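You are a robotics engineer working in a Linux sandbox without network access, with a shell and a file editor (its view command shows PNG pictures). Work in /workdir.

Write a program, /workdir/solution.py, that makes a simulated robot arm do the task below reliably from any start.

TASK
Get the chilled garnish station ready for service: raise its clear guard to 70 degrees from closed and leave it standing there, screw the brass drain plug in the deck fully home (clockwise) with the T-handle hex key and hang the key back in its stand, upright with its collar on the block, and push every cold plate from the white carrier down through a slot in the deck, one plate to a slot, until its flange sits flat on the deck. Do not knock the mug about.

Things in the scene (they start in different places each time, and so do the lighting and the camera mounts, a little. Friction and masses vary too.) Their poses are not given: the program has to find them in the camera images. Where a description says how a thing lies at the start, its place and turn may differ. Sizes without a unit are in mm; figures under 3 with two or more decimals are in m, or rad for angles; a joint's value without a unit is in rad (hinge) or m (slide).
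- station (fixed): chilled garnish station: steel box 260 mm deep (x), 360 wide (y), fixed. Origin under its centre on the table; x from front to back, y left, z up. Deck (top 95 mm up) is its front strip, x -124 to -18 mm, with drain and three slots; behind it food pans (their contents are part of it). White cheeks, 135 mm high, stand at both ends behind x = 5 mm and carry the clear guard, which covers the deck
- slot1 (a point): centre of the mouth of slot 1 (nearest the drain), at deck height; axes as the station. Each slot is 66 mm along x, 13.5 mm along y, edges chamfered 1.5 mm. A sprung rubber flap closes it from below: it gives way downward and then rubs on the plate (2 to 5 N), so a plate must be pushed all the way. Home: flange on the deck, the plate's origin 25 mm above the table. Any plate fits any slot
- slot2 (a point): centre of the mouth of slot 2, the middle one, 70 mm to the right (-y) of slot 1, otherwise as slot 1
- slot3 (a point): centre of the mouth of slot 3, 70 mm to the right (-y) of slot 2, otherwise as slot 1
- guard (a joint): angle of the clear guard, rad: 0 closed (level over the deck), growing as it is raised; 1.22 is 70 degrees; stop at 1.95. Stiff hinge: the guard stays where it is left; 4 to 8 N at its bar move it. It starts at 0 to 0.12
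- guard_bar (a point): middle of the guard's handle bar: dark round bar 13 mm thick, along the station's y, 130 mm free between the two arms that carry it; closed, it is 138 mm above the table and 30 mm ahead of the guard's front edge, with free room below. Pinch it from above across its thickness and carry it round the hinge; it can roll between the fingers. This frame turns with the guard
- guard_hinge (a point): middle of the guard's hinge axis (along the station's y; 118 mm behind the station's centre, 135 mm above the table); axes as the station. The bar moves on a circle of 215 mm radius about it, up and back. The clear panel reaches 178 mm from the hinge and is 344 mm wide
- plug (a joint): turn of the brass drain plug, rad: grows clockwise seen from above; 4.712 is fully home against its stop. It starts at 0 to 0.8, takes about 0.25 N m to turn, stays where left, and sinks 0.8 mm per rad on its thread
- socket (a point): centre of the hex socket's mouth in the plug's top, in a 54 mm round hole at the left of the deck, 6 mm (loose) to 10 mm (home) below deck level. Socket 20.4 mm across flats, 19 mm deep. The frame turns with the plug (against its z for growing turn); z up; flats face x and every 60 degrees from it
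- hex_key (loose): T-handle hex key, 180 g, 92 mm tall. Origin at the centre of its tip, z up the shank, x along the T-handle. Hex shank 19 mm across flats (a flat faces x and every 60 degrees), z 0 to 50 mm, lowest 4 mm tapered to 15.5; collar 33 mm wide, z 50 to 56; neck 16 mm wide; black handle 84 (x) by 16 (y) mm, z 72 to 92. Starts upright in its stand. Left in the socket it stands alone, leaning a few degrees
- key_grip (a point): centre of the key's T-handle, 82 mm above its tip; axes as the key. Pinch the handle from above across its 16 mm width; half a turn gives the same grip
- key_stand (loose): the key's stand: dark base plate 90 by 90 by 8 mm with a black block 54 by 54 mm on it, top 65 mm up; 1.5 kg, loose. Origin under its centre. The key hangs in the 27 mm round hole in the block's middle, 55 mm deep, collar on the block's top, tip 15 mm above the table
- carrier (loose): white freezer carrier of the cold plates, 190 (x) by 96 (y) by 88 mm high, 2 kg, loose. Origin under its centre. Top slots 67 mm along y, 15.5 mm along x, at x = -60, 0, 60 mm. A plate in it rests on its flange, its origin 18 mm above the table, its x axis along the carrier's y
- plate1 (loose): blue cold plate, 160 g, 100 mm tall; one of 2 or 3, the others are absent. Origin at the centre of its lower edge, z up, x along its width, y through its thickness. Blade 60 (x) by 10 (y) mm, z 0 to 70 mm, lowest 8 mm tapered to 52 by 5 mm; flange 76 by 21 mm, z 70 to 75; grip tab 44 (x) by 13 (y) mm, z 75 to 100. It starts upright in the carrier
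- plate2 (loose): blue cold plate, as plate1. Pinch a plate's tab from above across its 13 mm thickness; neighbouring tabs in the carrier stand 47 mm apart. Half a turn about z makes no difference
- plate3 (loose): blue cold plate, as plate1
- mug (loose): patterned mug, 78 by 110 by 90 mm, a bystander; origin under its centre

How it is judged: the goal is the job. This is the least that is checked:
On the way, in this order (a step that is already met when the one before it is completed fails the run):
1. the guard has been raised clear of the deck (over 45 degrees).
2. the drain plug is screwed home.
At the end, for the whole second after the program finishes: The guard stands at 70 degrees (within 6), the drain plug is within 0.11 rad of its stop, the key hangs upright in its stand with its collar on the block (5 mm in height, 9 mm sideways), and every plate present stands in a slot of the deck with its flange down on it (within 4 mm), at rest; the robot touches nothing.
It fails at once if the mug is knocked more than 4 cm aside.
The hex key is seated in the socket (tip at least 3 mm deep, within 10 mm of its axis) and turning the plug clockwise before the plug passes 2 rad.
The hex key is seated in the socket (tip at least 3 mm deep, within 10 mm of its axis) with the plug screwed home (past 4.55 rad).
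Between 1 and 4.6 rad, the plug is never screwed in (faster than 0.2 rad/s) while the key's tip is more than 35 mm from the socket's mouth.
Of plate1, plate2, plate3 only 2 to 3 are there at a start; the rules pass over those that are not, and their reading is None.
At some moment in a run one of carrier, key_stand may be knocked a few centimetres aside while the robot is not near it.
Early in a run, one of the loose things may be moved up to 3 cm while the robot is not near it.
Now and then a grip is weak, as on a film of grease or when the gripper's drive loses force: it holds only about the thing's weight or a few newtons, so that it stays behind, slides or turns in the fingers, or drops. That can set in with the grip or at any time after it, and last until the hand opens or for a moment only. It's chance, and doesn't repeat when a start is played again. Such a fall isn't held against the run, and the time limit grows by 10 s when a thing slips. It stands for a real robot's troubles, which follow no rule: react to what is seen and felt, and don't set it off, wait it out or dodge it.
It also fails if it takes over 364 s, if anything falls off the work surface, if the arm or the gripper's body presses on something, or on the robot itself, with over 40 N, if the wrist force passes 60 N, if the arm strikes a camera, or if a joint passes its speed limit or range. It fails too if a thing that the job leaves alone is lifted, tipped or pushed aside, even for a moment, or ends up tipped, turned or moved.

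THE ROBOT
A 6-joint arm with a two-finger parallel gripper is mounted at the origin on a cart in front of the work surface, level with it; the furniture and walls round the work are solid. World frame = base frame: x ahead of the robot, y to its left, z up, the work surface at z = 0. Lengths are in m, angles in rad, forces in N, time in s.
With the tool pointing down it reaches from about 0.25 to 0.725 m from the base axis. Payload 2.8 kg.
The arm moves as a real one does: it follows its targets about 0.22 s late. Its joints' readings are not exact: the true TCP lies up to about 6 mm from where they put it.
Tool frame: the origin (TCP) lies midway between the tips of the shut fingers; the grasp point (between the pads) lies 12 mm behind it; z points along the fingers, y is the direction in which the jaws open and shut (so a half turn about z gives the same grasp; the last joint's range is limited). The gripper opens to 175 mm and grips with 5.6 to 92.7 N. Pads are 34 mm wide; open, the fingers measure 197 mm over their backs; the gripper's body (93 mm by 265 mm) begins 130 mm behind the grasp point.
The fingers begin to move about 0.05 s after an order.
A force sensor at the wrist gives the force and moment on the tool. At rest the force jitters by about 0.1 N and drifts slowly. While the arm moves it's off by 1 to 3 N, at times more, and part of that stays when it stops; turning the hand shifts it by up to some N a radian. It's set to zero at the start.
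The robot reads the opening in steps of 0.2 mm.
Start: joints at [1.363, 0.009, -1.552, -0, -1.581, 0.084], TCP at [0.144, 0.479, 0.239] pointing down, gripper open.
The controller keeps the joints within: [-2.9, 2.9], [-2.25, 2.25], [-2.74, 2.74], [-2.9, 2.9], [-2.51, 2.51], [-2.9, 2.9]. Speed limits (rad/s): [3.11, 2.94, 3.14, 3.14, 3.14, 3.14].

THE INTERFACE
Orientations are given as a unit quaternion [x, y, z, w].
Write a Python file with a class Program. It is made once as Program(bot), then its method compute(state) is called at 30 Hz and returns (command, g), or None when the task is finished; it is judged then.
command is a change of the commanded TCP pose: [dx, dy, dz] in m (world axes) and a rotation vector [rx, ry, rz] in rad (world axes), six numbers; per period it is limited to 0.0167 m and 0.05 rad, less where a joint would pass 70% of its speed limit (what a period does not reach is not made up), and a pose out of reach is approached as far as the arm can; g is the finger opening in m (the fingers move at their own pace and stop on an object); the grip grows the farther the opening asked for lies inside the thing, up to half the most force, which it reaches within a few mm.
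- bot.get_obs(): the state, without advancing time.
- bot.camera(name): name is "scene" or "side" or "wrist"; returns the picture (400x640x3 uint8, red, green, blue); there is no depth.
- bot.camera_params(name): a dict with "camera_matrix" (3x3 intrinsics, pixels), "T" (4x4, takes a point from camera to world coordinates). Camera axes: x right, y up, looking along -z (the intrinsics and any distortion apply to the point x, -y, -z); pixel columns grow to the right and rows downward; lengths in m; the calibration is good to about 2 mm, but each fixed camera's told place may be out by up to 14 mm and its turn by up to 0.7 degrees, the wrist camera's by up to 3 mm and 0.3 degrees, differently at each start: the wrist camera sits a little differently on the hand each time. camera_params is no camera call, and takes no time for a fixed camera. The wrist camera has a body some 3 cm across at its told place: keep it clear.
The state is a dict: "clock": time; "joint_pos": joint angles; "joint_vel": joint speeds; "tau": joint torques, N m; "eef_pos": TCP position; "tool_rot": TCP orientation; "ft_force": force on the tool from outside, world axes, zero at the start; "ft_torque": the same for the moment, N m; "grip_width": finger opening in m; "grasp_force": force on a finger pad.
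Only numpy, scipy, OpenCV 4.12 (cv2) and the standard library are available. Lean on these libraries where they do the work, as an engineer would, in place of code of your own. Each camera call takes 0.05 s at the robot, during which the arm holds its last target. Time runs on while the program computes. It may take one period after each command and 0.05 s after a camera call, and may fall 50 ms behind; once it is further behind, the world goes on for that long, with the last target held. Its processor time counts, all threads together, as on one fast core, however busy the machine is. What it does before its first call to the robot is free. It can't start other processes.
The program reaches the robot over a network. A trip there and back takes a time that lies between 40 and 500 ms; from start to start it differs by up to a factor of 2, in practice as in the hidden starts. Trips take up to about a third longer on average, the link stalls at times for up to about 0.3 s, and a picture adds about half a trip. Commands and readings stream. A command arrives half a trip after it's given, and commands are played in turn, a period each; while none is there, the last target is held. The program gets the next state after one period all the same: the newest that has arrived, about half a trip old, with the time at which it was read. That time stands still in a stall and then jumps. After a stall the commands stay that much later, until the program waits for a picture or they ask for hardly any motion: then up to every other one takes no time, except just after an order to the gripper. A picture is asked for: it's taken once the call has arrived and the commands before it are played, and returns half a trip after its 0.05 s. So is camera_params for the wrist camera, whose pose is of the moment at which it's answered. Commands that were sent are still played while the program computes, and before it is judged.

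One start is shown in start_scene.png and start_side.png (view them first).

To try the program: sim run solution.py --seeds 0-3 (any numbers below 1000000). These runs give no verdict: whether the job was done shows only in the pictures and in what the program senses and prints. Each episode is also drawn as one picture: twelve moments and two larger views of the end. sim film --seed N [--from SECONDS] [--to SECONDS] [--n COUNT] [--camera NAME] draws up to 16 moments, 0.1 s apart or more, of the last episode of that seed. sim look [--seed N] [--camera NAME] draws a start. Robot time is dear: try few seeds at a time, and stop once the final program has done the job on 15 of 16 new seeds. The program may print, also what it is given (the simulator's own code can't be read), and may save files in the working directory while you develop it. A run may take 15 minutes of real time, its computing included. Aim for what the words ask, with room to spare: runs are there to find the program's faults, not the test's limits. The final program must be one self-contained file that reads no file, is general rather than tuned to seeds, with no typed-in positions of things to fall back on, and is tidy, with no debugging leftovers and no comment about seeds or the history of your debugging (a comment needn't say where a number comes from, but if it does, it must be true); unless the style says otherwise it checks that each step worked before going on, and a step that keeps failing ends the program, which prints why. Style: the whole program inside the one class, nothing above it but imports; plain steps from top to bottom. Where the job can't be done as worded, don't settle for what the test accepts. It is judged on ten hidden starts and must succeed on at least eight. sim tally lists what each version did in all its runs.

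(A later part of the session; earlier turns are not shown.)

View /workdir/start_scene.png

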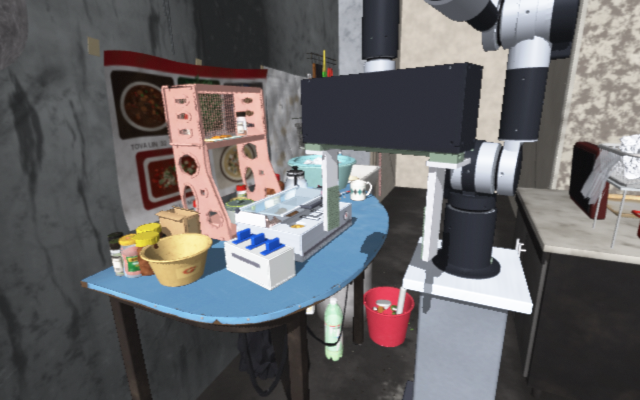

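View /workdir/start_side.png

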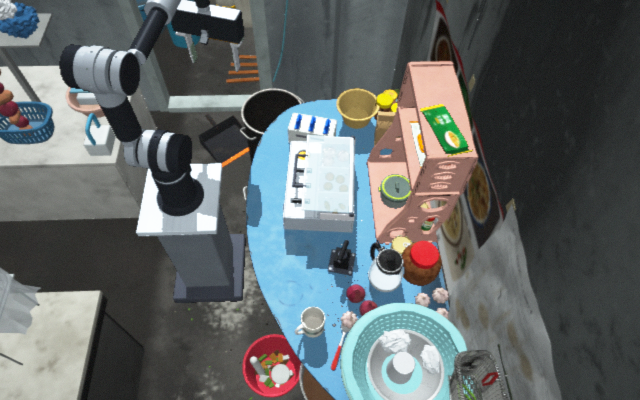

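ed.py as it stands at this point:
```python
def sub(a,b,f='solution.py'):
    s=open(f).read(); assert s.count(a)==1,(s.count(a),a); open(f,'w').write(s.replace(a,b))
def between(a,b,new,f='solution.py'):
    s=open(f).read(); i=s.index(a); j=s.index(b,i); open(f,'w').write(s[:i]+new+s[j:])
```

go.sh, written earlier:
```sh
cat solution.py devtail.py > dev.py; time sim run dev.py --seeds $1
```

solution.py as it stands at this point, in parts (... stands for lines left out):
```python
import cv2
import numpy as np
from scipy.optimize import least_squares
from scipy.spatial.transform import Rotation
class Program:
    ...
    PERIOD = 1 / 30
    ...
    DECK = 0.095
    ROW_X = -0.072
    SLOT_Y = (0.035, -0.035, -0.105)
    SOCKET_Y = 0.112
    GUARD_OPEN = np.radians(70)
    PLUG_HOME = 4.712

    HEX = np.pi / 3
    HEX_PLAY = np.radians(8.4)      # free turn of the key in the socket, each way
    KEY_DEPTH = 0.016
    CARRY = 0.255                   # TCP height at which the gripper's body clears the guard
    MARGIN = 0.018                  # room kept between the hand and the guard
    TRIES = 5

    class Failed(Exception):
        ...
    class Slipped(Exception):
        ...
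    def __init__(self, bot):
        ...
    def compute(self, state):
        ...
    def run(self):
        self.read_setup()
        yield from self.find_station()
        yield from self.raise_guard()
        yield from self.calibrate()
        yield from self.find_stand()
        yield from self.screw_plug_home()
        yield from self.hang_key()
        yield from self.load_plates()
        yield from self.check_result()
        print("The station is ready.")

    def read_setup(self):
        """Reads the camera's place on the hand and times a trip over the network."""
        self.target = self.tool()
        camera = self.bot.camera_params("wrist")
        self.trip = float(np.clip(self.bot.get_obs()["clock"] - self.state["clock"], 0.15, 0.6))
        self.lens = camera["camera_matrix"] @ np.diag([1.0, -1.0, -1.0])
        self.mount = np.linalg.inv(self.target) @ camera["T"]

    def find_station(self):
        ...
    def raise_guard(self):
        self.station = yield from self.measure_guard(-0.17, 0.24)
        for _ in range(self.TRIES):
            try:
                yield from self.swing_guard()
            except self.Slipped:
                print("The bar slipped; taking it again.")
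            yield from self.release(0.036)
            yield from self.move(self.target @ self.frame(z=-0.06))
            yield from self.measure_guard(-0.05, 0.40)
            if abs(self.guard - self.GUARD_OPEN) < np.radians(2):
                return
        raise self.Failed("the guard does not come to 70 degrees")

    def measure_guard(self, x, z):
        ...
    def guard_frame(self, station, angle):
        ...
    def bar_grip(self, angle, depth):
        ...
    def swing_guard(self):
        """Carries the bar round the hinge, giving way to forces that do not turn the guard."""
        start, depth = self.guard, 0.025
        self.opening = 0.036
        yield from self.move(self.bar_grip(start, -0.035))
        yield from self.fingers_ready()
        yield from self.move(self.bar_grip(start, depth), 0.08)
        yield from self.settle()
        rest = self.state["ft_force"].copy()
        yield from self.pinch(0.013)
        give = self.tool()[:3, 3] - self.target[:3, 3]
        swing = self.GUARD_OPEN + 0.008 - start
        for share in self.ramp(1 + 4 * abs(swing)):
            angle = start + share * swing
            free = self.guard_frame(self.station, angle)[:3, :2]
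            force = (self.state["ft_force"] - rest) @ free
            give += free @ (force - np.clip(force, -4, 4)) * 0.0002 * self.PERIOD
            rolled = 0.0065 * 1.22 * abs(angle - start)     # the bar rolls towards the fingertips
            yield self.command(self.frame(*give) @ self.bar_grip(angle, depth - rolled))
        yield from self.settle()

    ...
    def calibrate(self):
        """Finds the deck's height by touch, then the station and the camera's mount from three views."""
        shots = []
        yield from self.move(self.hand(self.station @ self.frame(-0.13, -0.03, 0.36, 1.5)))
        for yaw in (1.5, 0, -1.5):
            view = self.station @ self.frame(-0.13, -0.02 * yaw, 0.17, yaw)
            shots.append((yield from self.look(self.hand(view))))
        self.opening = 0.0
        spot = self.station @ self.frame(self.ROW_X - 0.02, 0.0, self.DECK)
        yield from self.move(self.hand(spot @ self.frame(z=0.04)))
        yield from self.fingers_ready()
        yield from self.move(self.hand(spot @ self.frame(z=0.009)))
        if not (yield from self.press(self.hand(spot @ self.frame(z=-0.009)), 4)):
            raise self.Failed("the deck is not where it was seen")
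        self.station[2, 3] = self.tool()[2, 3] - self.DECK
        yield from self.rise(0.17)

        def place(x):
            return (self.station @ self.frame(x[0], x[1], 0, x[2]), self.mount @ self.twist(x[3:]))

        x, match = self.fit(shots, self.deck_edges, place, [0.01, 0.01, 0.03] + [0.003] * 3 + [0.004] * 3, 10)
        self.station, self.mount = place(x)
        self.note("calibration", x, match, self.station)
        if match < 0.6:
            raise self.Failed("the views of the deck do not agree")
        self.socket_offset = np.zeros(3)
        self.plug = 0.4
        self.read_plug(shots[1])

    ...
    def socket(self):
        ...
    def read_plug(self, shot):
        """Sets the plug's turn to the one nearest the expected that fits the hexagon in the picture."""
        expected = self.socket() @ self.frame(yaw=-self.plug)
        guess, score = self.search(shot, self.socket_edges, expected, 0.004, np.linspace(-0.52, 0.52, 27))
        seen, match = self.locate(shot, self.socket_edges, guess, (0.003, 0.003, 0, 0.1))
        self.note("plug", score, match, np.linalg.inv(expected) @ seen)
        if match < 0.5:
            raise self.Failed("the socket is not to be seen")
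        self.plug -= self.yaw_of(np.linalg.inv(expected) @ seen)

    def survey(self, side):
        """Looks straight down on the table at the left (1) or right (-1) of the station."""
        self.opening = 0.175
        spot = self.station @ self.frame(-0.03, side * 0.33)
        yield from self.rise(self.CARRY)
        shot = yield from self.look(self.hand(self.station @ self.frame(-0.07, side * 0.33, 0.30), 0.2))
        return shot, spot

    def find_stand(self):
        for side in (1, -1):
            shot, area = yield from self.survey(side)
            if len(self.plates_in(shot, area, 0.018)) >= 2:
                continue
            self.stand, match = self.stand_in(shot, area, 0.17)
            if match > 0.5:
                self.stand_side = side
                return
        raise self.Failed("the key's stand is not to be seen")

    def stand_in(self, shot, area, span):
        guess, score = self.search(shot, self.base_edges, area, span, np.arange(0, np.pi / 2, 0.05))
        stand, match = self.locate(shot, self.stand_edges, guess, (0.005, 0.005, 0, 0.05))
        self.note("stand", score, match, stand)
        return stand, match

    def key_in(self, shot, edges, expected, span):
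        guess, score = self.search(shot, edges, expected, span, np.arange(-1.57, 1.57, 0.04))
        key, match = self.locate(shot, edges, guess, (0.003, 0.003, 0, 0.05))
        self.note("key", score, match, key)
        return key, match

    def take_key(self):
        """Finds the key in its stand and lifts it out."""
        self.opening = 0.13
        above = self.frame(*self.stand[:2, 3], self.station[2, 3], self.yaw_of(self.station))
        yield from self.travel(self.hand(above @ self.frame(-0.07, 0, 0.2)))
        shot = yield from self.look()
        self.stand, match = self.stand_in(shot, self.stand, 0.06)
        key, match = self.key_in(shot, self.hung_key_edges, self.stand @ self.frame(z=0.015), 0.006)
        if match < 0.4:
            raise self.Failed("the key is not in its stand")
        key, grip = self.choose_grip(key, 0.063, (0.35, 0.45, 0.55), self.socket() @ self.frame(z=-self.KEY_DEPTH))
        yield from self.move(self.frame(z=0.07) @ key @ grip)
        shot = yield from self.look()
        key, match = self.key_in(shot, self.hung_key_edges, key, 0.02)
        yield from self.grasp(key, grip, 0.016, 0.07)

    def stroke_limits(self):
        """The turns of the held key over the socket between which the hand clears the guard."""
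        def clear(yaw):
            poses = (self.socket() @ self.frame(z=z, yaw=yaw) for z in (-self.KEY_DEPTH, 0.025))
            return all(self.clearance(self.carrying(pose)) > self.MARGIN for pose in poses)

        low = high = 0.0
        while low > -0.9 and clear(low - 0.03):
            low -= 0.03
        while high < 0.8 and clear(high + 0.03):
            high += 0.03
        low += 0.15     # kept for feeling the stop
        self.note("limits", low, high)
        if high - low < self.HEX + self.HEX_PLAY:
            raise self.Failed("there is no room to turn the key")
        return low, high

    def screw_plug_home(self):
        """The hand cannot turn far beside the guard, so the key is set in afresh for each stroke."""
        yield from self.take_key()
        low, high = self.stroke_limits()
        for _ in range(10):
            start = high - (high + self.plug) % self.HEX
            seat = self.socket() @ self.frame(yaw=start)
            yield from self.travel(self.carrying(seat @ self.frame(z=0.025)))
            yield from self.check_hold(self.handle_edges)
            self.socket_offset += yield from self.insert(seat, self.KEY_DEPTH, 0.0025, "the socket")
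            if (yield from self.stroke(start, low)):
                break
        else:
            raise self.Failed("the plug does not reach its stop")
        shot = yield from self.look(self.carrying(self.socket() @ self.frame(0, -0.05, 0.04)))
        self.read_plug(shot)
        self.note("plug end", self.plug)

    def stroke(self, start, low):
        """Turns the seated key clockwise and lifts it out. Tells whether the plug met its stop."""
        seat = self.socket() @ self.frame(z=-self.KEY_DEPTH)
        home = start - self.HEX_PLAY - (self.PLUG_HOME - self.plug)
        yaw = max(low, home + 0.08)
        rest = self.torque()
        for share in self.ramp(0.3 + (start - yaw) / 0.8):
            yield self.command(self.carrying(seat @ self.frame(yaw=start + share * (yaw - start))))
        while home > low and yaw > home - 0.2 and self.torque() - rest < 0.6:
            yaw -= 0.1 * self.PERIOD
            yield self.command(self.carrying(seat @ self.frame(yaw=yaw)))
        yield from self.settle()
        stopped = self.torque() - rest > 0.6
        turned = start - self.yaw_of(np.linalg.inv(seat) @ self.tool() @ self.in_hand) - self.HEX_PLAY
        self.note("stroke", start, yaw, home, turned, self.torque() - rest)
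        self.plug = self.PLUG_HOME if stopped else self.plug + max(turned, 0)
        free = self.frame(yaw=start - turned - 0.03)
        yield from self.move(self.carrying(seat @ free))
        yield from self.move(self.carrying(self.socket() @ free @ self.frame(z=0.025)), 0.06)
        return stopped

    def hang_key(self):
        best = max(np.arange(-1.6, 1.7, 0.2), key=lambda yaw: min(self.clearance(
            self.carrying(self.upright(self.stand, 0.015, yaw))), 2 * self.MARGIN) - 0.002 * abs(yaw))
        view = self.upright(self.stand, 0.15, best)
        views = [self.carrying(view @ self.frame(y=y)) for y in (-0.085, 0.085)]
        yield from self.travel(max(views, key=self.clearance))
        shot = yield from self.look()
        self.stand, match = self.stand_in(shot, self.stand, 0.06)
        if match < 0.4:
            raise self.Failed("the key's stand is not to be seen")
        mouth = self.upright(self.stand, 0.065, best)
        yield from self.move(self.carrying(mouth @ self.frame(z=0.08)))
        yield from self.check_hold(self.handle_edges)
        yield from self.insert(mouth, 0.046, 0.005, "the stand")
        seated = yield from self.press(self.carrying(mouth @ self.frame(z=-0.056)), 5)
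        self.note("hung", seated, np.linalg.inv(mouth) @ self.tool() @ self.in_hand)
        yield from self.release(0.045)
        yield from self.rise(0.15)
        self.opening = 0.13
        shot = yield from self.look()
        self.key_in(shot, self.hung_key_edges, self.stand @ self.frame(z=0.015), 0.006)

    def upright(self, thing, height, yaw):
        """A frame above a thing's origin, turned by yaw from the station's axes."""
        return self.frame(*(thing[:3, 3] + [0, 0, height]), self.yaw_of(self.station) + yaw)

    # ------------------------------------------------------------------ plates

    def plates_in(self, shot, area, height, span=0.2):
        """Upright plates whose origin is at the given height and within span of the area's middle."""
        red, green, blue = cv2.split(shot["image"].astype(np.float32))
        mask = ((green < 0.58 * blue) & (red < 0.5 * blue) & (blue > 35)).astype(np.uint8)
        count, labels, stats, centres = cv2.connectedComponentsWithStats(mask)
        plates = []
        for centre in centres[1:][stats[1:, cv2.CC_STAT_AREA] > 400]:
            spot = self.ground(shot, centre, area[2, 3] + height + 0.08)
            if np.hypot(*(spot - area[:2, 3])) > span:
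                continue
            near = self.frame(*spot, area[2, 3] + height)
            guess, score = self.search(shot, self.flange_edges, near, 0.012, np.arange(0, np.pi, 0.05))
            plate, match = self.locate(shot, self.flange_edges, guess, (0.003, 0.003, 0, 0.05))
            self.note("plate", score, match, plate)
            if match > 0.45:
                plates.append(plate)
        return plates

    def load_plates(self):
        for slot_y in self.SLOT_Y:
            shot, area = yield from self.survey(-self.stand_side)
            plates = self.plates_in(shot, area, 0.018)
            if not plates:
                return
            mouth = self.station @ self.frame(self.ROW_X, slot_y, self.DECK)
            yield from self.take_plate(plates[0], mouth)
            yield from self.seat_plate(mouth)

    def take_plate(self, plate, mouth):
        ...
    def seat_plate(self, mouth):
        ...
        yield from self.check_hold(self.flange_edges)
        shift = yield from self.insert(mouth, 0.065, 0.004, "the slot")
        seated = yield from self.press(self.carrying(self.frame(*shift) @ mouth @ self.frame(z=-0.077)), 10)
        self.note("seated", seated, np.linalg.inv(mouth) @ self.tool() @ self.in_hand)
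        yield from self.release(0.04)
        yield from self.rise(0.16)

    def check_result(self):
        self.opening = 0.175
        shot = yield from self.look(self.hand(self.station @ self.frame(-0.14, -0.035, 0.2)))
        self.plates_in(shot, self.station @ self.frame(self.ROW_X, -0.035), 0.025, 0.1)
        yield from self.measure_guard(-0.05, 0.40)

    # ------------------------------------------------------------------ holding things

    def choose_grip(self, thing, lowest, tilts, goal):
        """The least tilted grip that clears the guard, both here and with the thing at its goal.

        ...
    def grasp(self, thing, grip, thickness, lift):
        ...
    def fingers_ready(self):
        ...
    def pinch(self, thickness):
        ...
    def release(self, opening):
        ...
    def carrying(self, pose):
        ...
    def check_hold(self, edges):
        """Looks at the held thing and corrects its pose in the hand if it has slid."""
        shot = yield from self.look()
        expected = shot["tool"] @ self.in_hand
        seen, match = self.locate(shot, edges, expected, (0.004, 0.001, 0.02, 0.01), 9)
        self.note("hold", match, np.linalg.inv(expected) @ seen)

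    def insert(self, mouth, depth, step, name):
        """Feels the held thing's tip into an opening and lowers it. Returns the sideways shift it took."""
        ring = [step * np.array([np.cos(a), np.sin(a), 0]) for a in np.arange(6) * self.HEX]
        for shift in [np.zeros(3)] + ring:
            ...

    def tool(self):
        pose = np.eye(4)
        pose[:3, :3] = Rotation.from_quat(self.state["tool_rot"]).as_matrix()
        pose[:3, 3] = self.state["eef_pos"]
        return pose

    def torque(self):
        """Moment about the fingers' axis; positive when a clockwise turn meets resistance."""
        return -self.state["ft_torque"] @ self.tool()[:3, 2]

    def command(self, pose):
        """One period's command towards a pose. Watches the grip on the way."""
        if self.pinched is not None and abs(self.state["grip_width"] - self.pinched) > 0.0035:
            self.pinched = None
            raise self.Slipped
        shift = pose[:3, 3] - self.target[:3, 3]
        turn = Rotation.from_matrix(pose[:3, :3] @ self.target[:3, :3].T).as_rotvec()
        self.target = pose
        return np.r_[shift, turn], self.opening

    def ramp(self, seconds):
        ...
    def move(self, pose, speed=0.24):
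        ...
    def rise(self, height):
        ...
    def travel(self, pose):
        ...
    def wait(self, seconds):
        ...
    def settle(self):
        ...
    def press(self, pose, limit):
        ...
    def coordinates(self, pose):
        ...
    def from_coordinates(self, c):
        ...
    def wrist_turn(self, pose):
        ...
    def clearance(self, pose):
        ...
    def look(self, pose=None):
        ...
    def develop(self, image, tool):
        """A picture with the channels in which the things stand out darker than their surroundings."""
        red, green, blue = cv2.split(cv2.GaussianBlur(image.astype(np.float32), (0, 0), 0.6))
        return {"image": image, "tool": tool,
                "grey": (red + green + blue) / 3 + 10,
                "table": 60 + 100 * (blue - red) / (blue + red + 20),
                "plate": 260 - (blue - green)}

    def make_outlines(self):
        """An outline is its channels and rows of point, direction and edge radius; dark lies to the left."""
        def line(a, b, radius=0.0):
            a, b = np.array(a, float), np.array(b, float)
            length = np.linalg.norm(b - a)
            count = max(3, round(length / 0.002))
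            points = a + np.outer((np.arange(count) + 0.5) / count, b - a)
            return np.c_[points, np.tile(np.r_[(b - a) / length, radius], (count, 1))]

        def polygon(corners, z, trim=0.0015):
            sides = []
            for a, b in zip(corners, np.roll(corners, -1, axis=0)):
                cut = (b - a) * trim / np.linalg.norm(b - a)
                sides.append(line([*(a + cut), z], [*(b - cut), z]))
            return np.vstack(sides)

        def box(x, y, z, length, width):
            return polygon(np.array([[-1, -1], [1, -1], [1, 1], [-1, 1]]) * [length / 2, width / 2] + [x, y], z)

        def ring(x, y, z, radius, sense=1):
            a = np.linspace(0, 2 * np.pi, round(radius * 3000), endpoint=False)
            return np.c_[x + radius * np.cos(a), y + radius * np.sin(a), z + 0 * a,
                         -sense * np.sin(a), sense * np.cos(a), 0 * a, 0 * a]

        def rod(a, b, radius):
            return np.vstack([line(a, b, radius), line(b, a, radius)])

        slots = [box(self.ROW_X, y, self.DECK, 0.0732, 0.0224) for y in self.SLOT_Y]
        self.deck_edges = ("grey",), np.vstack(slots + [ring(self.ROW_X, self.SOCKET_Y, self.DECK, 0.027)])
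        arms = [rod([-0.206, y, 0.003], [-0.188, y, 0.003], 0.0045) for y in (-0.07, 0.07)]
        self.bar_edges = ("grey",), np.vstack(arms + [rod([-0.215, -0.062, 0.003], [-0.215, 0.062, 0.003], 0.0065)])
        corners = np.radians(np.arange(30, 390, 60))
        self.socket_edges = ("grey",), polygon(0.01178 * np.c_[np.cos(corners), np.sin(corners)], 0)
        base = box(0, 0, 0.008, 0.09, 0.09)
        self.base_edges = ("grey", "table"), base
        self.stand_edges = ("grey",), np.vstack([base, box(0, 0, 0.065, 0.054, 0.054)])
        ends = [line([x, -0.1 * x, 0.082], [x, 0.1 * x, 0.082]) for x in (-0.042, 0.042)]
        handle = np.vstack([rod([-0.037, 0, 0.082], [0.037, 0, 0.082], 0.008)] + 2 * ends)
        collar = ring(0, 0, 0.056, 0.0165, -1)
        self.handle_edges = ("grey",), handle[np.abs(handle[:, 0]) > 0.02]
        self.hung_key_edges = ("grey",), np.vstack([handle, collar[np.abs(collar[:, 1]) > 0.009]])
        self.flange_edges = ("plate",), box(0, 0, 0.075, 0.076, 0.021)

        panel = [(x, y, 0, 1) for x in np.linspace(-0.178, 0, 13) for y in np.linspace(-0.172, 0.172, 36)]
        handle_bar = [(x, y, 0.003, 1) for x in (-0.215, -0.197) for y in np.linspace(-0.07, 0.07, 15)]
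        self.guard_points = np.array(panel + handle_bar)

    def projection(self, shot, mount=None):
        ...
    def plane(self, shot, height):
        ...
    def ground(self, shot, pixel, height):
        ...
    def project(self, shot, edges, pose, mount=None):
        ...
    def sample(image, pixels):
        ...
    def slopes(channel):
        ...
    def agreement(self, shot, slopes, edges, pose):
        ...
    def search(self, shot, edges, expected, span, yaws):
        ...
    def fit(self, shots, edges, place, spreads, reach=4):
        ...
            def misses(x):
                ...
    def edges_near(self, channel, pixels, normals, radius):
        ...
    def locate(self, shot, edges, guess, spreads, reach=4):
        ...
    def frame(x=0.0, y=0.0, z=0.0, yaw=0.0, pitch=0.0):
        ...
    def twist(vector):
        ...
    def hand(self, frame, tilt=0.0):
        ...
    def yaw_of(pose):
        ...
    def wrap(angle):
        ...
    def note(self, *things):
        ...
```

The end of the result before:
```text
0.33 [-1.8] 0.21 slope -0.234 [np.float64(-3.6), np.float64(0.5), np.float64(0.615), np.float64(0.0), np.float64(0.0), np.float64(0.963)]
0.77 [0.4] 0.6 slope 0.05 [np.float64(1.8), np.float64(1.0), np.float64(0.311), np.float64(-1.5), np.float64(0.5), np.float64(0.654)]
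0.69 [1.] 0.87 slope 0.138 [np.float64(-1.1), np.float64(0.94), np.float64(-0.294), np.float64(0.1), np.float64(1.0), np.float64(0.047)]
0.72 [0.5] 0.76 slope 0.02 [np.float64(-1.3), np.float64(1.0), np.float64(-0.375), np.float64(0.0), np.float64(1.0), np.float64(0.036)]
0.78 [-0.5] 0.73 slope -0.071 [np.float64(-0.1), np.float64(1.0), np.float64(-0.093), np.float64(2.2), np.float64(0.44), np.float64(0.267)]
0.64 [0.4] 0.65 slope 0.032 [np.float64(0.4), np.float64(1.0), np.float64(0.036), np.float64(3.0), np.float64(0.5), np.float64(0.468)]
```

```bash
cd /workdir; python3 - <<'E'
from ed import *
sub("np.radians(8.4)      # free turn of the key in the socket, each way","np.radians(12)       # turn of the key from the socket's middle until the plug follows")
between('        self.target = self.tool()','        self.lens =','''        self.target = self.tool()
        clocks = []
        for _ in range(3):
            camera = self.bot.camera_params("wrist")
            clocks.append(self.bot.get_obs()["clock"])
        self.trip = float(np.clip((clocks[2] - clocks[0]) / 2, 0.15, 0.6))
''')
sub("        self.opening = 0.036\n","        self.opening = 0.031\n")
sub("self.release(0.036)","self.release(0.031)")
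between("        swing = self.GUARD_OPEN + 0.008","        yield from self.settle()\n\n    # ----","""        swing = self.GUARD_OPEN - start
        for share in self.ramp(1 + 5 * abs(swing)):
            angle = start + share * swing
            free = self.guard_frame(self.station, angle)[:3, :2]
            force = (self.state["ft_force"] - rest) @ free
            give += free @ (force - np.clip(force, -5, 5)) * 0.00025 * self.PERIOD
            yield self.command(self.frame(*give) @ self.bar_grip(angle, depth))
""")
sub("start, depth = self.guard, 0.025","start, depth = self.guard, 0.024")
sub("< np.radians(2):","< np.radians(2.5):")
sub("""        yield from self.screw_plug_home()
        yield from self.hang_key()
""","""        yield from self.use_key()
""")
sub("        self.plug = 0.4\n","        self.plug = 0.4             # the middle of its range at the start\n        self.plug_is_home = False\n")
between("    def take_key(self):","    def stroke_limits",'''    def use_key(self):
        """Screws the plug home and hangs the key up, taking the key afresh whenever it slips."""
        key = yield from self.key_in_stand()
        for _ in range(self.TRIES):
            if key is None:
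                raise self.Failed("the key is neither in its stand nor in the socket")
            try:
                yield from self.take_key(key)
                if not self.plug_is_home:
                    yield from self.screw_plug_home()
                yield from self.hang_key()
            except self.Slipped:
                print("The key slipped; looking for it.")
            yield from self.release(0.05)
            yield from self.move(self.frame(z=0.05) @ self.target, 0.12)
            key = None
            if np.hypot(*(self.target - self.socket())[:2, 3]) < 0.1:
                key = yield from self.key_in_socket()
            if key is None:
                key = yield from self.key_in_stand()
                if key is not None and self.plug_is_home:
                    return
        raise self.Failed("the key keeps slipping")

    def look_down_on(self, thing):
        """A picture from straight above a thing, with the hand between it and the robot."""
        self.opening = 0.13
        views = (self.hand(self.upright(thing, 0.2 - thing[2, 3], yaw) @ self.frame(-0.075)) for yaw in (0, -0.5, 0.5))
        yield from self.travel(max(views, key=lambda view: min(self.clearance(view), self.MARGIN)))
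        yield from self.fingers_ready()
        return (yield from self.look())

    def key_in_stand(self):
        """The key's pose if it hangs in its stand."""
        shot = yield from self.look_down_on(self.stand)
        stand, match = self.stand_in(shot, self.stand, 0.08)
        if match < 0.4:
            raise self.Failed("the key's stand is not to be seen")
        if np.hypot(*(stand - self.stand)[:2, 3]) > 0.02:
            shot = yield from self.look_down_on(stand)
        self.stand = stand
        key, match = self.key_in(shot, self.hung_key_edges, stand @ self.frame(z=0.015), 0.006)
        return key if match > 0.4 else None

    def key_in_socket(self):
        """The key's pose if it stands in the socket, where it leans."""
        floor = self.socket() @ self.frame(z=-0.019)
        shot = yield from self.look_down_on(floor)
        key, match = self.key_in(shot, self.handle_edges, floor, 0.015)
        if match < 0.5:
            return None
        lean = np.cross([0, 0, 1], key[:3, 3] - floor[:3, 3]) / 0.082
        return self.twist(np.r_[floor[:3, 3], lean]) @ self.frame(yaw=self.yaw_of(key))

    def take_key(self, key):
        seat = self.socket() @ self.frame(z=-self.KEY_DEPTH)
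        key, grip = self.choose_grip(key, 0.063, (0.35, 0.45, 0.55), seat)
        yield from self.move(self.frame(z=0.07) @ key @ grip)
        if np.hypot(*(key - seat)[:2, 3]) > 0.02:
            shot = yield from self.look()
            key, match = self.key_in(shot, self.hung_key_edges, key, 0.01)
            if match < 0.4:
                raise self.Slipped
        yield from self.grasp(key, grip, 0.016, 0.07)

''')
between("    def screw_plug_home(self):","    def upright(",'''    def screw_plug_home(self):
        """The hand cannot turn far beside the guard, so the key is set in afresh for each stroke."""
        low, high = self.stroke_limits()
        if self.plug_unsure:
            yield from self.look_at_plug()
        for _ in range(8):
            start = high - (high + self.plug) % self.HEX
            mouth = self.socket() @ self.frame(yaw=start)
            yield from self.travel(self.carrying(mouth @ self.frame(z=0.025)))
            slid = yield from self.check_hold(self.held_key_edges)
            self.socket_offset += yield from self.insert(mouth, self.KEY_DEPTH, 0.0025, "the socket")
            if slid:
                raise self.Slipped
            at_stop = yield from self.stroke(start, low)
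            if at_stop or self.plug > self.PLUG_HOME:
                yield from self.look_at_plug()
                if at_stop and abs(self.plug - self.PLUG_HOME) < 0.07:
                    self.plug_is_home = True
                    return
                if self.plug > self.PLUG_HOME + 0.07:
                    self.plug -= self.HEX
        raise self.Failed("the plug does not come home")

    def look_at_plug(self):
        yield from self.travel(self.carrying(self.socket() @ self.frame(0, -0.05, 0.04)))
        self.read_plug((yield from self.look()))

    def stroke(self, start, low):
        """Turns the seated key clockwise and lifts it out. Tells whether the plug met its stop."""
        seat = self.socket() @ self.frame(z=-self.KEY_DEPTH)
        before, rest = self.plug, self.torque()
        home = start - self.HEX_PLAY - (self.PLUG_HOME - before)
        end = max(low, home + 0.05)
        yaws = start + (end - start) * self.ramp(0.3 + (start - end) / 0.7)
        if home > low:
            yaws = np.r_[yaws, np.arange(end, home - 0.25, -0.1 * self.PERIOD)]
        self.plug_unsure = True
        for yaw in yaws:
            if self.torque() - rest > 0.5:
                break
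            self.plug = before + max(0, start - self.key_yaw() - self.HEX_PLAY)
            yield self.command(self.carrying(seat @ self.frame(yaw=yaw)))
        yield from self.settle()
        at_stop = self.torque() - rest > 0.45
        self.note("stroke", start, yaw, home, self.key_yaw(), self.torque() - rest)
        self.plug = self.PLUG_HOME if at_stop else before + max(0, start - self.key_yaw() - self.HEX_PLAY)
        free = self.frame(yaw=start - (self.plug - before) - 0.03)
        yield from self.move(self.carrying(seat @ free))
        yield from self.wait(0.2)
        yield from self.move(self.carrying(self.socket() @ free @ self.frame(z=0.025)), 0.06)
        self.plug_unsure = False
        return at_stop

    def key_yaw(self):
        return self.yaw_of(np.linalg.inv(self.station) @ self.tool() @ self.in_hand)

    def torque(self):
        """Moment about the line from the wrist sensor to the key's tip, to which forces on the tip add nothing."""
        axis = self.tool()[:3, :3] @ (self.in_hand[:3, 3] + [0, 0, 0.29])
        return -self.state["ft_torque"] @ axis / np.linalg.norm(axis)

    def hang_key(self):
        def room(yaw):
            pose = self.carrying(self.upright(self.stand, 0.015, yaw))
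            return min(self.clearance(pose), 2 * self.MARGIN) - 0.002 * abs(yaw)

        view = self.upright(self.stand, 0.15, 0)
        views = [self.carrying(view @ self.frame(y=y)) for y in (-0.085, 0.085)]
        yield from self.travel(max(views, key=lambda pose: min(self.clearance(pose), 0.04) - 0.01 * abs(pose[1, 3])))
        shot = yield from self.look()
        self.stand, match = self.stand_in(shot, self.stand, 0.08)
        if match < 0.35:
            raise self.Failed("the key's stand is not to be seen")
        mouth = self.upright(self.stand, 0.065, max(np.arange(-1.6, 1.7, 0.2), key=room))
        yield from self.move(self.carrying(mouth @ self.frame(z=0.08)))
        yield from self.move(self.carrying(mouth @ self.frame(z=0.025)), 0.12)
        yield from self.check_hold(self.held_key_edges)
        shift = yield from self.insert(mouth, 0.045, 0.005, "the stand")
        if not (yield from self.press(self.carrying(self.frame(*shift) @ mouth @ self.frame(z=-0.058)), 4)):
            raise self.Slipped
        self.note("hung", np.linalg.inv(mouth) @ self.tool() @ self.in_hand)

''')
sub("        self.plug -= self.yaw_of(np.linalg.inv(expected) @ seen)\n","        self.plug -= self.yaw_of(np.linalg.inv(expected) @ seen)\n        self.plug_unsure = False\n        self.note('plug is', self.plug)\n")
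between('''    def torque(self):
        """Moment about the fingers''',"    def command(","")
sub("low += 0.15 ","low += 0.1  ")
between("    def load_plates(self):","    def check_result",'''    def slot(self, y):
        return self.station @ self.frame(self.ROW_X, y, self.DECK)

    def load_plates(self):
        free = list(self.SLOT_Y)
        for _ in range(len(free) + self.TRIES):
            shot, area = yield from self.survey(-self.stand_side)
            plates = self.plates_in(shot, area, 0.018)
            if not plates:
                raise self.Failed("a plate is missing")
            mouth = self.slot(free[0])
            try:
                yield from self.take_plate(plates[0], mouth)
                yield from self.seat_plate(mouth)
            except self.Slipped:
                print("A plate slipped; looking for it.")
            if (yield from self.finish_slot(mouth)):
                free.pop(0)
            if len(self.SLOT_Y) - len(free) == self.plate_count:
                return
        raise self.Failed("the plates keep slipping")

    def take_plate(self, plate, mouth):
        plate, grip = self.choose_grip(plate, 0.078, self.PLATE_TILTS, mouth @ self.frame(z=-0.07))
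        self.opening = 0.09
        yield from self.travel(self.frame(z=0.06) @ plate @ grip)
        shot = yield from self.look()
        guess, score = self.search(shot, self.flange_edges, plate, 0.025, np.arange(-0.3, 0.3, 0.04))
        plate, match = self.locate(shot, self.flange_edges, guess, (0.003, 0.003, 0, 0.05))
        self.note("plate close", score, match, plate)
        if match < 0.6:
            raise self.Slipped
        yield from self.grasp(plate, grip, 0.013, 0.085)

    def seat_plate(self, mouth):
        yield from self.travel(self.carrying(mouth @ self.frame(z=0.04)))
        yield from self.check_hold(self.held_plate_edges)
        shift = yield from self.insert(mouth, 0.064, 0.004, "the slot")
        yield from self.push_home(self.frame(*shift) @ mouth)

    def push_home(self, mouth):
        seated = yield from self.press(self.carrying(mouth @ self.frame(z=-0.079)), 10)
        self.note("seated", seated, np.linalg.inv(mouth) @ self.tool() @ self.in_hand)

    def finish_slot(self, mouth):
        """Lets go, and pushes home a plate that stands proud. Tells whether the slot now holds a plate."""
        for _ in range(self.TRIES):
            yield from self.release(0.045)
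            yield from self.move(self.frame(z=0.05) @ self.target, 0.12)
            if np.hypot(*(self.target - mouth)[:2, 3]) > 0.06:
                return False
            plate = yield from self.plate_in_slot(mouth)
            if plate is None:
                return False
            proud = plate[2, 3] + 0.07 - mouth[2, 3]
            if proud < 0.004:
                return True
            try:
                plate, grip = self.choose_grip(plate, 0.080, self.PLATE_TILTS, mouth @ self.frame(z=-0.07))
                yield from self.move(self.frame(z=0.05) @ plate @ grip)
                yield from self.grasp(plate, grip, 0.013, 0)
                yield from self.move(self.carrying(mouth @ self.frame(z=proud - 0.07)))
                yield from self.move(self.carrying(mouth @ self.frame(z=min(proud, 0.01) - 0.07)), 0.04)
                yield from self.push_home(mouth)
            except self.Slipped:
                print("A plate slipped in its slot; taking it again.")
        raise self.Failed("a plate does not go home")

    def plate_in_slot(self, mouth):
        """The pose of a plate standing at any depth in a slot."""
        self.opening = 0.12
        yield from self.rise(0.21)
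        yield from self.fingers_ready()
        shot = yield from self.look(self.hand(mouth @ self.frame(-0.075, 0, 0.115)))
        guesses = (self.search(shot, self.flange_edges, mouth @ self.frame(z=z), 0.003 + 0.2 * (z + 0.07), (-0.04, 0, 0.04))
                   for z in np.arange(-0.07, 0.001, 0.01))
        guess, score = max(guesses, key=lambda found: found[1])
        plate, match = self.locate(shot, self.flange_edges, guess, (0.003, 0.003, 0.02, 0.05))
        self.note("in slot", score, match, np.linalg.inv(mouth) @ plate)
        return plate if match > 0.6 else None

''')
sub("    TRIES = 5\n","    PLATE_TILTS = (0.12, 0.25, 0.35, 0.45, 0.55)\n    TRIES = 5\n")
between("    def find_stand(self):","    def stand_in(",'''    def find_stand(self):
        """Finds the carrier's plates on one side of the station and the key's stand on the other."""
        self.plate_count, self.stand = 0, None
        for side in (1, -1):
            shot, area = yield from self.survey(side)
            plates = self.plates_in(shot, area, 0.018)
            if plates:
                self.plate_count, self.carrier_side = len(plates), side
            else:
                stand, match = self.stand_in(shot, area, 0.17)
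                self.stand = stand if match > 0.4 else self.stand
        if self.stand is None or self.plate_count < 2:
            raise self.Failed("the key's stand or the plates are not to be seen")

''')
sub("self.survey(-self.stand_side)","self.survey(self.carrier_side)")
between("    def check_result","    # ---",'''    def check_result(self):
        yield from self.measure_guard(-0.05, 0.40)
        if abs(self.guard - self.GUARD_OPEN) > np.radians(4):
            raise self.Failed("the guard has moved")

''')
sub('''        self.note("hold", match, np.linalg.inv(expected) @ seen)
''','''        self.note("hold", match, np.linalg.inv(expected) @ seen)
        slid = match > 0.4 and expected[2, 3] - seen[2, 3] > 0.004
        if slid:
            self.in_hand = self.in_hand @ self.frame(z=seen[2, 3] - expected[2, 3])
        return slid
''')
sub("(0.004, 0.001, 0.02, 0.01), 9)","(0.004, 0.002, 0.03, 0.01), 8)")
sub('''        self.handle_edges = ("grey",), handle[np.abs(handle[:, 0]) > 0.02]
''','''        self.handle_edges = ("black",), handle
        self.held_key_edges = ("black",), handle[(handle[:, 0] > 0.02) | (handle[:, 0] < -0.04)]
''')
sub('''        self.flange_edges = ("plate",), box(0, 0, 0.075, 0.076, 0.021)
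''','''        flange = box(0, 0, 0.075, 0.076, 0.021)
        self.flange_edges = ("plate",), flange
        self.held_plate_edges = ("plate",), flange[(flange[:, 0] > 0.022) | (flange[:, 0] < -0.037)]
''')
sub('''        return {"image": image, "tool": tool,
                "grey": (red + green + blue) / 3 + 10,
''','''        grey = (red + green + blue) / 3 + 10
        return {"image": image, "tool": tool, "grey": grey,
                "black": np.minimum(grey, np.percentile(grey[::4, ::4], 2) + 55),
''')
sub("[line([x, -0.1 * x, 0.082], [x, 0.1 * x, 0.082]) for","[line([x, -0.1 * x, 0.087], [x, 0.1 * x, 0.087]) for")
E
bash go.sh 0-3
```

```text
seed 0: ran (212.22 s, 1.67 s of it while the program computed)
  peaks (forces smoothed over 0.04 s; joint_speed as a share of its limit): {'wrist_N': 23.18, 'joint_speed': 0.49}
  printed:
    log d/r_4897.pkl trip 0.242
    4.3 #0 station 0.533 0.641 [531.1 29.3 -2.3 yaw -7.9 tilt 0.0]
    6.3 #1 guard 0.060 0.005 0.539 0.744 [531.5 29.7 -2.1 yaw -7.8 tilt 0.0]
    19.5 #2 guard 1.225 -0.003 0.633 0.762 [530.3 28.6 -1.7 yaw -8.0 tilt 0.0]
    34.9 #5 calibration [-0.0009  0.0026 -0.0049  0.0001  0.004  -0.     -0.0016  0.0044 -0.0044] 0.957 [531.0 32.4 -2.8 yaw -8.1 tilt 0.0]
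    34.9 #5 plug 0.866 1.000 [0.1 0.1 0.0 yaw 5.8 tilt 0.0]
    34.9 #5 plug is 0.298
    38.1 #6 plate 0.865 1.000 [561.3 360.3 15.2 yaw 98.1 tilt 0.0]
    38.1 #6 plate 0.787 0.989 [442.9 343.4 15.2 yaw 98.1 tilt 0.0]
    42.1 #7 stand 0.793 0.835 [430.7 -290.2 -2.8 yaw -8.6 tilt 0.0]
    44.1 #8 stand 0.735 0.846 [430.8 -290.9 -2.8 yaw -8.6 tilt 0.0]
    44.1 #8 key 0.824 0.803 [431.4 -291.5 12.2 yaw -72.3 tilt 0.0]
    44.1 #8 grip 0.031 [431.4 -291.5 12.2 yaw -72.3 tilt 0.0] [3.7 0.0 68.8 yaw 0.0 tilt 20.1]
    46.9 #9 key 0.783 0.828 [431.6 -292.0 12.2 yaw -72.6 tilt 0.0]
    50.3 #9 limits -0.800 0.810
    55.7 #10 hold 1.000 [-0.5 -0.8 2.5 yaw -0.0 tilt 0.0]
    59.9 #10 inserted [-0.0002  0.      0.    ] [ 1.9258 -0.9565 -0.6211]
    63.2 #10 stroke 0.749 -0.800 -3.874 -0.797 0.204
    67.0 #11 hold 1.000 [0.2 -0.7 -1.0 yaw -0.0 tilt 0.0]
    71.2 #11 inserted [-0.0001 -0.      0.    ] [ 2.5359 -1.4354 -0.5212]
    73.9 #11 stroke 0.459 -0.800 -2.827 -0.798 0.201
    77.8 #12 hold 1.000 [0.2 -0.7 -1.0 yaw -0.0 tilt 0.0]
    82.2 #12 inserted [-0.0001  0.      0.    ] [ 2.4854 -1.6645 -0.5157]
    84.9 #12 stroke 0.459 -0.800 -1.780 -0.797 0.192
    88.8 #13 hold 1.000 [0.2 -0.7 -1.0 yaw -0.0 tilt 0.0]
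    93.4 #13 inserted [-0.  0.  0.] [ 2.4479 -1.4325 -0.5227]
    99.0 #13 stroke 0.459 -0.983 -0.733 -0.977 -0.021
    103.4 #14 plug 0.639 0.667 [0.2 -0.3 0.0 yaw 10.9 tilt 0.0]
    103.4 #14 plug is 4.766
    106.2 #15 hold 1.000 [0.2 -0.7 -1.0 yaw -0.0 tilt 0.0]
    110.4 #15 inserted [0. 0. 0.] [ 3.2263 -1.3834 -0.2304]
    114.5 #15 stroke 0.470 0.068 0.315 0.067 -0.221
    118.4 #16 plug 0.641 0.667 [0.3 -0.3 0.0 yaw 10.9 tilt 0.0]
    118.4 #16 plug is 4.768
    121.2 #17 hold 1.000 [0.6 -0.7 -0.8 yaw -0.0 tilt 0.0]
    125.4 #17 inserted [-0.0008 -0.0003  0.    ] [-2.97   -4.0004  0.8888]
    128.6 #17 stroke 0.468 0.151 0.315 0.154 0.481
    132.7 #18 plug 0.645 0.667 [0.6 -1.1 0.0 yaw -1.4 tilt 0.0]
    132.7 #18 plug is 4.736
    135.9 #19 stand 0.764 0.853 [430.8 -290.1 -2.8 yaw -8.4 tilt 0.0]
    137.8 #20 hold 1.000 [0.5 -0.7 -0.9 yaw -0.0 tilt 0.0]
    142.7 #20 inserted [0.0001 0.0001 0.    ] [ 2.7976 -2.9647 -0.3344]
    145.3 #20 hung [1.6 -0.7 -49.8 yaw -0.0 tilt 0.2]
    149.1 #21 stand 0.695 0.801 [430.8 -290.9 -2.8 yaw -8.4 tilt 0.0]
    149.1 #21 key 0.827 0.869 [433.0 -291.2 12.2 yaw -8.4 tilt 0.0]
    153.5 #22 plate 0.782 1.000 [506.3 368.9 15.2 yaw 98.0 tilt 0.0]
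    153.5 #22 plate 0.726 0.789 [387.8 352.0 15.2 yaw 98.4 tilt 0.0]
    153.5 #22 grip 0.037 [506.3 368.9 15.2 yaw 98.0 tilt 0.0] [1.2 0.0 80.0 yaw 0.0 tilt 6.9]
    157.3 #23 plate close 0.848 0.978 [506.7 368.4 15.2 yaw 98.0 tilt 0.0]
    165.2 #24 hold 0.719 [-0.6 -0.3 -7.3 yaw -0.0 tilt 0.0]
    170.9 #24 inserted [ 0. -0.  0.] [ 2.3648 -4.8323 -0.1541]
    175.3 #24 seated True [0.6 0.0 -76.2 yaw -0.0 tilt 0.1]
    178.4 #25 in slot 0.809 1.000 [-0.3 -1.5 -73.1 yaw -0.1 tilt 0.0]
    181.4 #26 plate 0.726 0.789 [387.8 352.0 15.2 yaw 98.4 tilt 0.0]
    181.4 #26 grip 0.037 [387.8 352.0 15.2 yaw 98.4 tilt 0.0] [1.2 0.0 80.0 yaw 0.0 tilt 6.9]
    185.5 #27 plate close 0.859 1.000 [387.9 351.2 15.2 yaw 98.1 tilt 0.0]
    193.6 #28 hold 0.719 [-1.6 -0.5 -9.9 yaw -0.0 tilt 0.0]
    199.0 #28 inserted [ 0. -0.  0.] [ 2.4322 -4.9411  0.2856]
    203.1 #28 seated True [1.3 -0.1 -75.0 yaw -0.0 tilt 0.2]
    206.6 #29 in slot 0.803 1.000 [-0.7 -1.2 -73.5 yaw -0.2 tilt 0.0]
    210.7 #30 guard 1.225 -0.001 0.709 0.812 [529.2 31.5 -2.2 yaw -8.3 tilt 0.0]
    The station is ready.
    cpu 10.3
seed 1: ran (169.41 s, 0.96 s of it while the program computed)
  peaks (forces smoothed over 0.04 s; joint_speed as a share of its limit): {'wrist_N': 22.45, 'joint_speed': 0.58}
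  printed:
    log d/r_4897.pkl trip 0.279
    4.5 #0 station 0.668 0.786 [513.0 -106.1 -0.2 yaw 8.3 tilt 0.0]
    6.8 #1 guard 0.115 0.003 0.602 0.706 [513.7 -105.5 -2.4 yaw 8.2 tilt 0.0]
    20.2 #2 guard 1.235 -0.003 0.649 0.775 [513.4 -107.0 -3.0 yaw 8.0 tilt 0.0]
    36.0 #5 calibration [ 0.0014  0.0027 -0.0029  0.0026  0.0036  0.0006 -0.0015  0.0049 -0.0012] 0.950 [514.8 -102.6 -2.8 yaw 8.0 tilt 0.0]
    36.0 #5 plug 0.845 0.958 [-0.1 0.1 0.0 yaw -3.4 tilt 0.0]
    36.0 #5 plug is 0.459
    39.7 #6 plate 0.504 0.667 [629.1 203.4 15.2 yaw 70.3 tilt 0.0]
    39.7 #6 plate 0.783 0.767 [574.0 223.0 15.2 yaw 70.1 tilt 0.0]
    43.8 #7 stand 0.748 0.798 [504.8 -405.3 -2.8 yaw 31.7 tilt 0.0]
    46.0 #8 stand 0.654 0.846 [505.5 -405.6 -2.8 yaw 32.0 tilt 0.0]
    46.0 #8 key 0.695 0.811 [504.8 -403.6 12.2 yaw 7.3 tilt 0.0]
    46.0 #8 grip 0.104 [504.8 -403.6 12.2 yaw 7.3 tilt 0.0] [3.7 0.0 68.8 yaw 0.0 tilt 20.1]
    48.1 #9 key 0.787 0.844 [504.8 -403.9 12.2 yaw 7.5 tilt 0.0]
    51.8 #9 limits -0.800 0.810
    56.2 #10 hold 1.000 [0.2 -0.2 -1.8 yaw -0.1 tilt 0.0]
    60.7 #10 inserted [-0.      0.0002  0.    ] [-1.0672 -1.0159 -1.9436]
    63.8 #10 stroke 0.588 -0.800 -3.874 -0.799 0.194
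    67.7 #11 hold 1.000 [0.2 -0.2 -1.7 yaw -0.1 tilt 0.0]
    72.2 #11 inserted [ 0. -0.  0.] [-1.2961 -2.1362 -1.5352]
    75.1 #11 stroke 0.458 -0.800 -2.827 -0.799 0.179
    79.1 #12 hold 1.000 [0.2 -0.2 -1.7 yaw -0.1 tilt 0.0]
    83.8 #12 inserted [-0.  0.  0.] [-1.7386 -0.7956 -1.7416]
    86.6 #12 stroke 0.458 -0.800 -1.780 -0.799 0.179
    90.5 #13 hold 1.000 [0.2 -0.2 -1.7 yaw -0.0 tilt 0.0]
    95.1 #13 inserted [-0.  0.  0.] [-1.5247 -0.7914 -1.6414]
    100.7 #13 stroke 0.458 -0.983 -0.733 -0.981 0.304
    105.2 #14 plug 0.546 0.583 [-0.1 0.3 0.0 yaw 12.5 tilt 0.0]
    105.2 #14 plug is 4.742
    108.1 #15 hold 1.000 [0.2 -0.2 -1.9 yaw -0.1 tilt 0.0]
    112.6 #15 inserted [ 0. -0.  0.] [-1.4761 -2.4427 -1.538 ]
    116.9 #15 stroke 0.494 0.068 0.315 0.068 0.123
    120.9 #16 plug 0.565 0.583 [-0.1 0.2 0.0 yaw 18.1 tilt 0.0]
    120.9 #16 plug is 4.643
    124.0 #17 hold 1.000 [0.2 -0.2 -1.9 yaw -0.0 tilt 0.0]
    128.4 #17 inserted [-0. -0.  0.] [-1.7936 -3.7176 -1.4826]
    132.6 #17 stroke 0.593 0.088 0.315 0.091 0.320
    136.6 #18 plug 0.565 0.583 [-0.1 0.4 0.0 yaw 10.6 tilt 0.0]
    136.6 #18 plug is 4.751
    139.6 #19 hold 1.000 [0.2 -0.2 -1.8 yaw -0.1 tilt 0.0]
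    144.2 #19 inserted [ 0. -0.  0.] [-1.7868 -2.5212 -1.7716]
    148.4 #19 stroke 0.485 0.068 0.315 0.068 -0.133
    152.3 #20 plug 0.549 0.583 [-0.1 0.2 0.0 yaw 18.1 tilt 0.0]
    152.3 #20 plug is 4.643
    155.4 #21 hold 1.000 [0.2 -0.2 -1.9 yaw -0.0 tilt 0.0]
    160.0 #21 inserted [-0. -0.  0.] [-1.8797 -3.4437 -1.7928]
    164.0 #21 stroke 0.593 0.108 0.315 0.110 -0.028
    168.0 #22 plug 0.547 0.583 [-0.1 0.3 0.0 yaw 10.1 tilt 0.0]
    168.0 #22 plug is 4.741
    Stopped: the plug does not come home
    cpu 6.9
seed 2: ran (155.37 s, 1.05 s of it while the program computed)
  peaks (forces smoothed over 0.04 s; joint_speed as a share of its limit): {'wrist_N': 22.93, 'joint_speed': 0.52}
  printed:
    log d/r_4897.pkl trip 0.192
    4.1 #0 station 0.732 0.823 [553.5 -71.7 -1.7 yaw -6.7 tilt 0.0]
    6.0 #1 guard 0.050 -0.001 0.525 0.781 [553.1 -71.6 -3.1 yaw -6.8 tilt 0.0]
    18.9 #2 guard 1.215 -0.002 0.641 0.769 [553.0 -72.3 -2.9 yaw -6.9 tilt 0.0]
    33.3 #5 calibration [-0.0023  0.0034 -0.0027 -0.0025  0.0031  0.0007  0.0016 -0.0011 -0.0037] 0.945 [551.2 -68.0 -2.9 yaw -7.0 tilt 0.0]
    33.3 #5 plug 0.888 1.000 [0.6 -0.6 0.0 yaw -6.8 tilt 0.0]
    33.3 #5 plug is 0.518
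    36.5 #6 plate 0.834 0.989 [485.9 257.9 15.1 yaw 111.7 tilt 0.0]
    36.5 #6 plate 0.857 0.789 [430.7 234.8 15.1 yaw 111.8 tilt 0.0]
    36.5 #6 plate 0.574 0.611 [375.0 213.1 15.1 yaw 111.6 tilt 0.0]
    40.4 #7 stand 0.792 0.871 [484.0 -373.9 -2.9 yaw 60.0 tilt 0.0]
    42.4 #8 stand 0.758 0.831 [484.1 -373.6 -2.9 yaw 60.0 tilt 0.0]
    42.4 #8 key 0.818 0.869 [484.4 -373.3 12.1 yaw 5.6 tilt 0.0]
    42.4 #8 grip 0.102 [484.4 -373.3 12.1 yaw 5.6 tilt 0.0] [3.7 0.0 68.8 yaw 0.0 tilt 20.1]
    44.3 #9 key 0.830 0.861 [484.3 -372.6 12.1 yaw 5.6 tilt 0.0]
    47.8 #9 limits -0.800 0.780
    52.0 #10 hold 1.000 [0.4 0.3 -1.8 yaw -0.0 tilt 0.0]
    56.0 #10 inserted [0.0001 0.0001 0.    ] [-0.7445 -0.5678 -1.549 ]
    58.9 #10 stroke 0.529 -0.800 -3.874 -0.797 0.217
    62.6 #11 hold 1.000 [0.4 0.3 -1.8 yaw -0.0 tilt 0.0]
    66.5 #11 inserted [-0.      0.0001  0.    ] [-0.9411 -0.4555 -1.7777]
    69.3 #11 stroke 0.460 -0.800 -2.827 -0.799 0.239
    72.9 #12 hold 1.000 [0.4 0.3 -1.7 yaw -0.0 tilt 0.0]
    76.9 #12 inserted [ 0. -0.  0.] [-0.7935 -0.5412 -1.9029]
    79.7 #12 stroke 0.458 -0.800 -1.780 -0.799 0.235
    83.4 #13 hold 1.000 [0.4 0.3 -1.7 yaw -0.0 tilt 0.0]
    87.3 #13 inserted [-0.      0.0001  0.    ] [-0.7716 -0.7792 -1.8225]
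    91.9 #13 stroke 0.458 -0.893 -0.733 -0.888 0.218
    96.1 #14 plug 0.587 0.625 [-0.6 -0.2 0.0 yaw 6.6 tilt 0.0]
    96.1 #14 plug is 4.753
    98.8 #15 hold 1.000 [0.4 0.3 -1.7 yaw -0.0 tilt 0.0]
    102.7 #15 inserted [ 0. -0.  0.] [-0.7117 -0.7108 -1.4722]
    106.9 #15 stroke 0.483 0.068 0.315 0.068 0.038
    110.6 #16 plug 0.601 0.625 [-0.4 -0.2 0.0 yaw 11.3 tilt 0.0]
    110.6 #16 plug is 4.762
    113.2 #17 hold 1.000 [0.4 0.3 -1.8 yaw -0.0 tilt 0.0]
    117.2 #17 inserted [-0. -0.  0.] [-0.8006 -0.3874 -1.7984]
    121.5 #17 stroke 0.474 0.068 0.315 0.068 0.215
    125.1 #18 plug 0.600 0.625 [-0.4 -0.2 0.0 yaw 11.3 tilt 0.0]
    125.1 #18 plug is 4.762
    127.8 #19 hold 1.000 [0.4 0.3 -1.7 yaw -0.0 tilt 0.0]
    131.8 #19 inserted [-0.     -0.0001  0.    ] [-0.5833 -0.5799 -1.5271]
    135.9 #19 stroke 0.474 0.068 0.315 0.067 -0.118
    139.6 #20 plug 0.604 0.625 [-0.3 -0.2 0.0 yaw 11.2 tilt 0.0]
    139.6 #20 plug is 4.765
    142.3 #21 hold 1.000 [0.4 0.3 -1.8 yaw -0.0 tilt 0.0]
    146.3 #21 inserted [-0.0001 -0.0001  0.    ] [-0.5993 -0.4371 -1.9811]
    150.4 #21 stroke 0.471 0.081 0.315 0.085 0.384
    154.0 #22 plug 0.603 0.625 [-0.2 -0.3 0.0 yaw 9.5 tilt 0.0]
    154.0 #22 plug is 4.776
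    Stopped: the plug does not come home
    cpu 7.1
seed 3: ran (38.61 s, 0.46 s of it while the program computed)
  peaks (forces smoothed over 0.04 s; joint_speed as a share of its limit): {'wrist_N': 20.94, 'joint_speed': 0.43}
  printed:
    log d/r_4897.pkl trip 0.338
    4.7 #0 station 0.619 0.766 [523.1 -64.1 -1.5 yaw 1.8 tilt 0.0]
    6.9 #1 guard 0.080 -0.002 0.611 0.787 [523.8 -63.1 -1.5 yaw 1.6 tilt 0.0]
    20.7 #2 guard 1.225 -0.000 0.659 0.781 [522.9 -64.3 -2.0 yaw 1.6 tilt 0.0]
    36.9 #5 calibration [-0.0008  0.0014 -0.0013  0.0007  0.0022 -0.0007 -0.0005  0.0048 -0.0029] 0.930 [522.9 -61.7 -2.8 yaw 1.5 tilt 0.0]
    36.9 #5 plug 0.364 0.417 [-0.0 0.8 0.0 yaw -34.9 tilt 0.0]
    Stopped: the socket is not to be seen
    cpu 2.4
seed 0 drawn, picture: /workdir/pics/film_8_0.png
seed 1 drawn, picture: /workdir/pics/film_8_1.png
seed 2 drawn, picture: /workdir/pics/film_8_2.png
seed 3 drawn, picture: /workdir/pics/film_8_3.png
4 run

real	9m49.364s
user	0m0.077s
sys	0m0.024s
```

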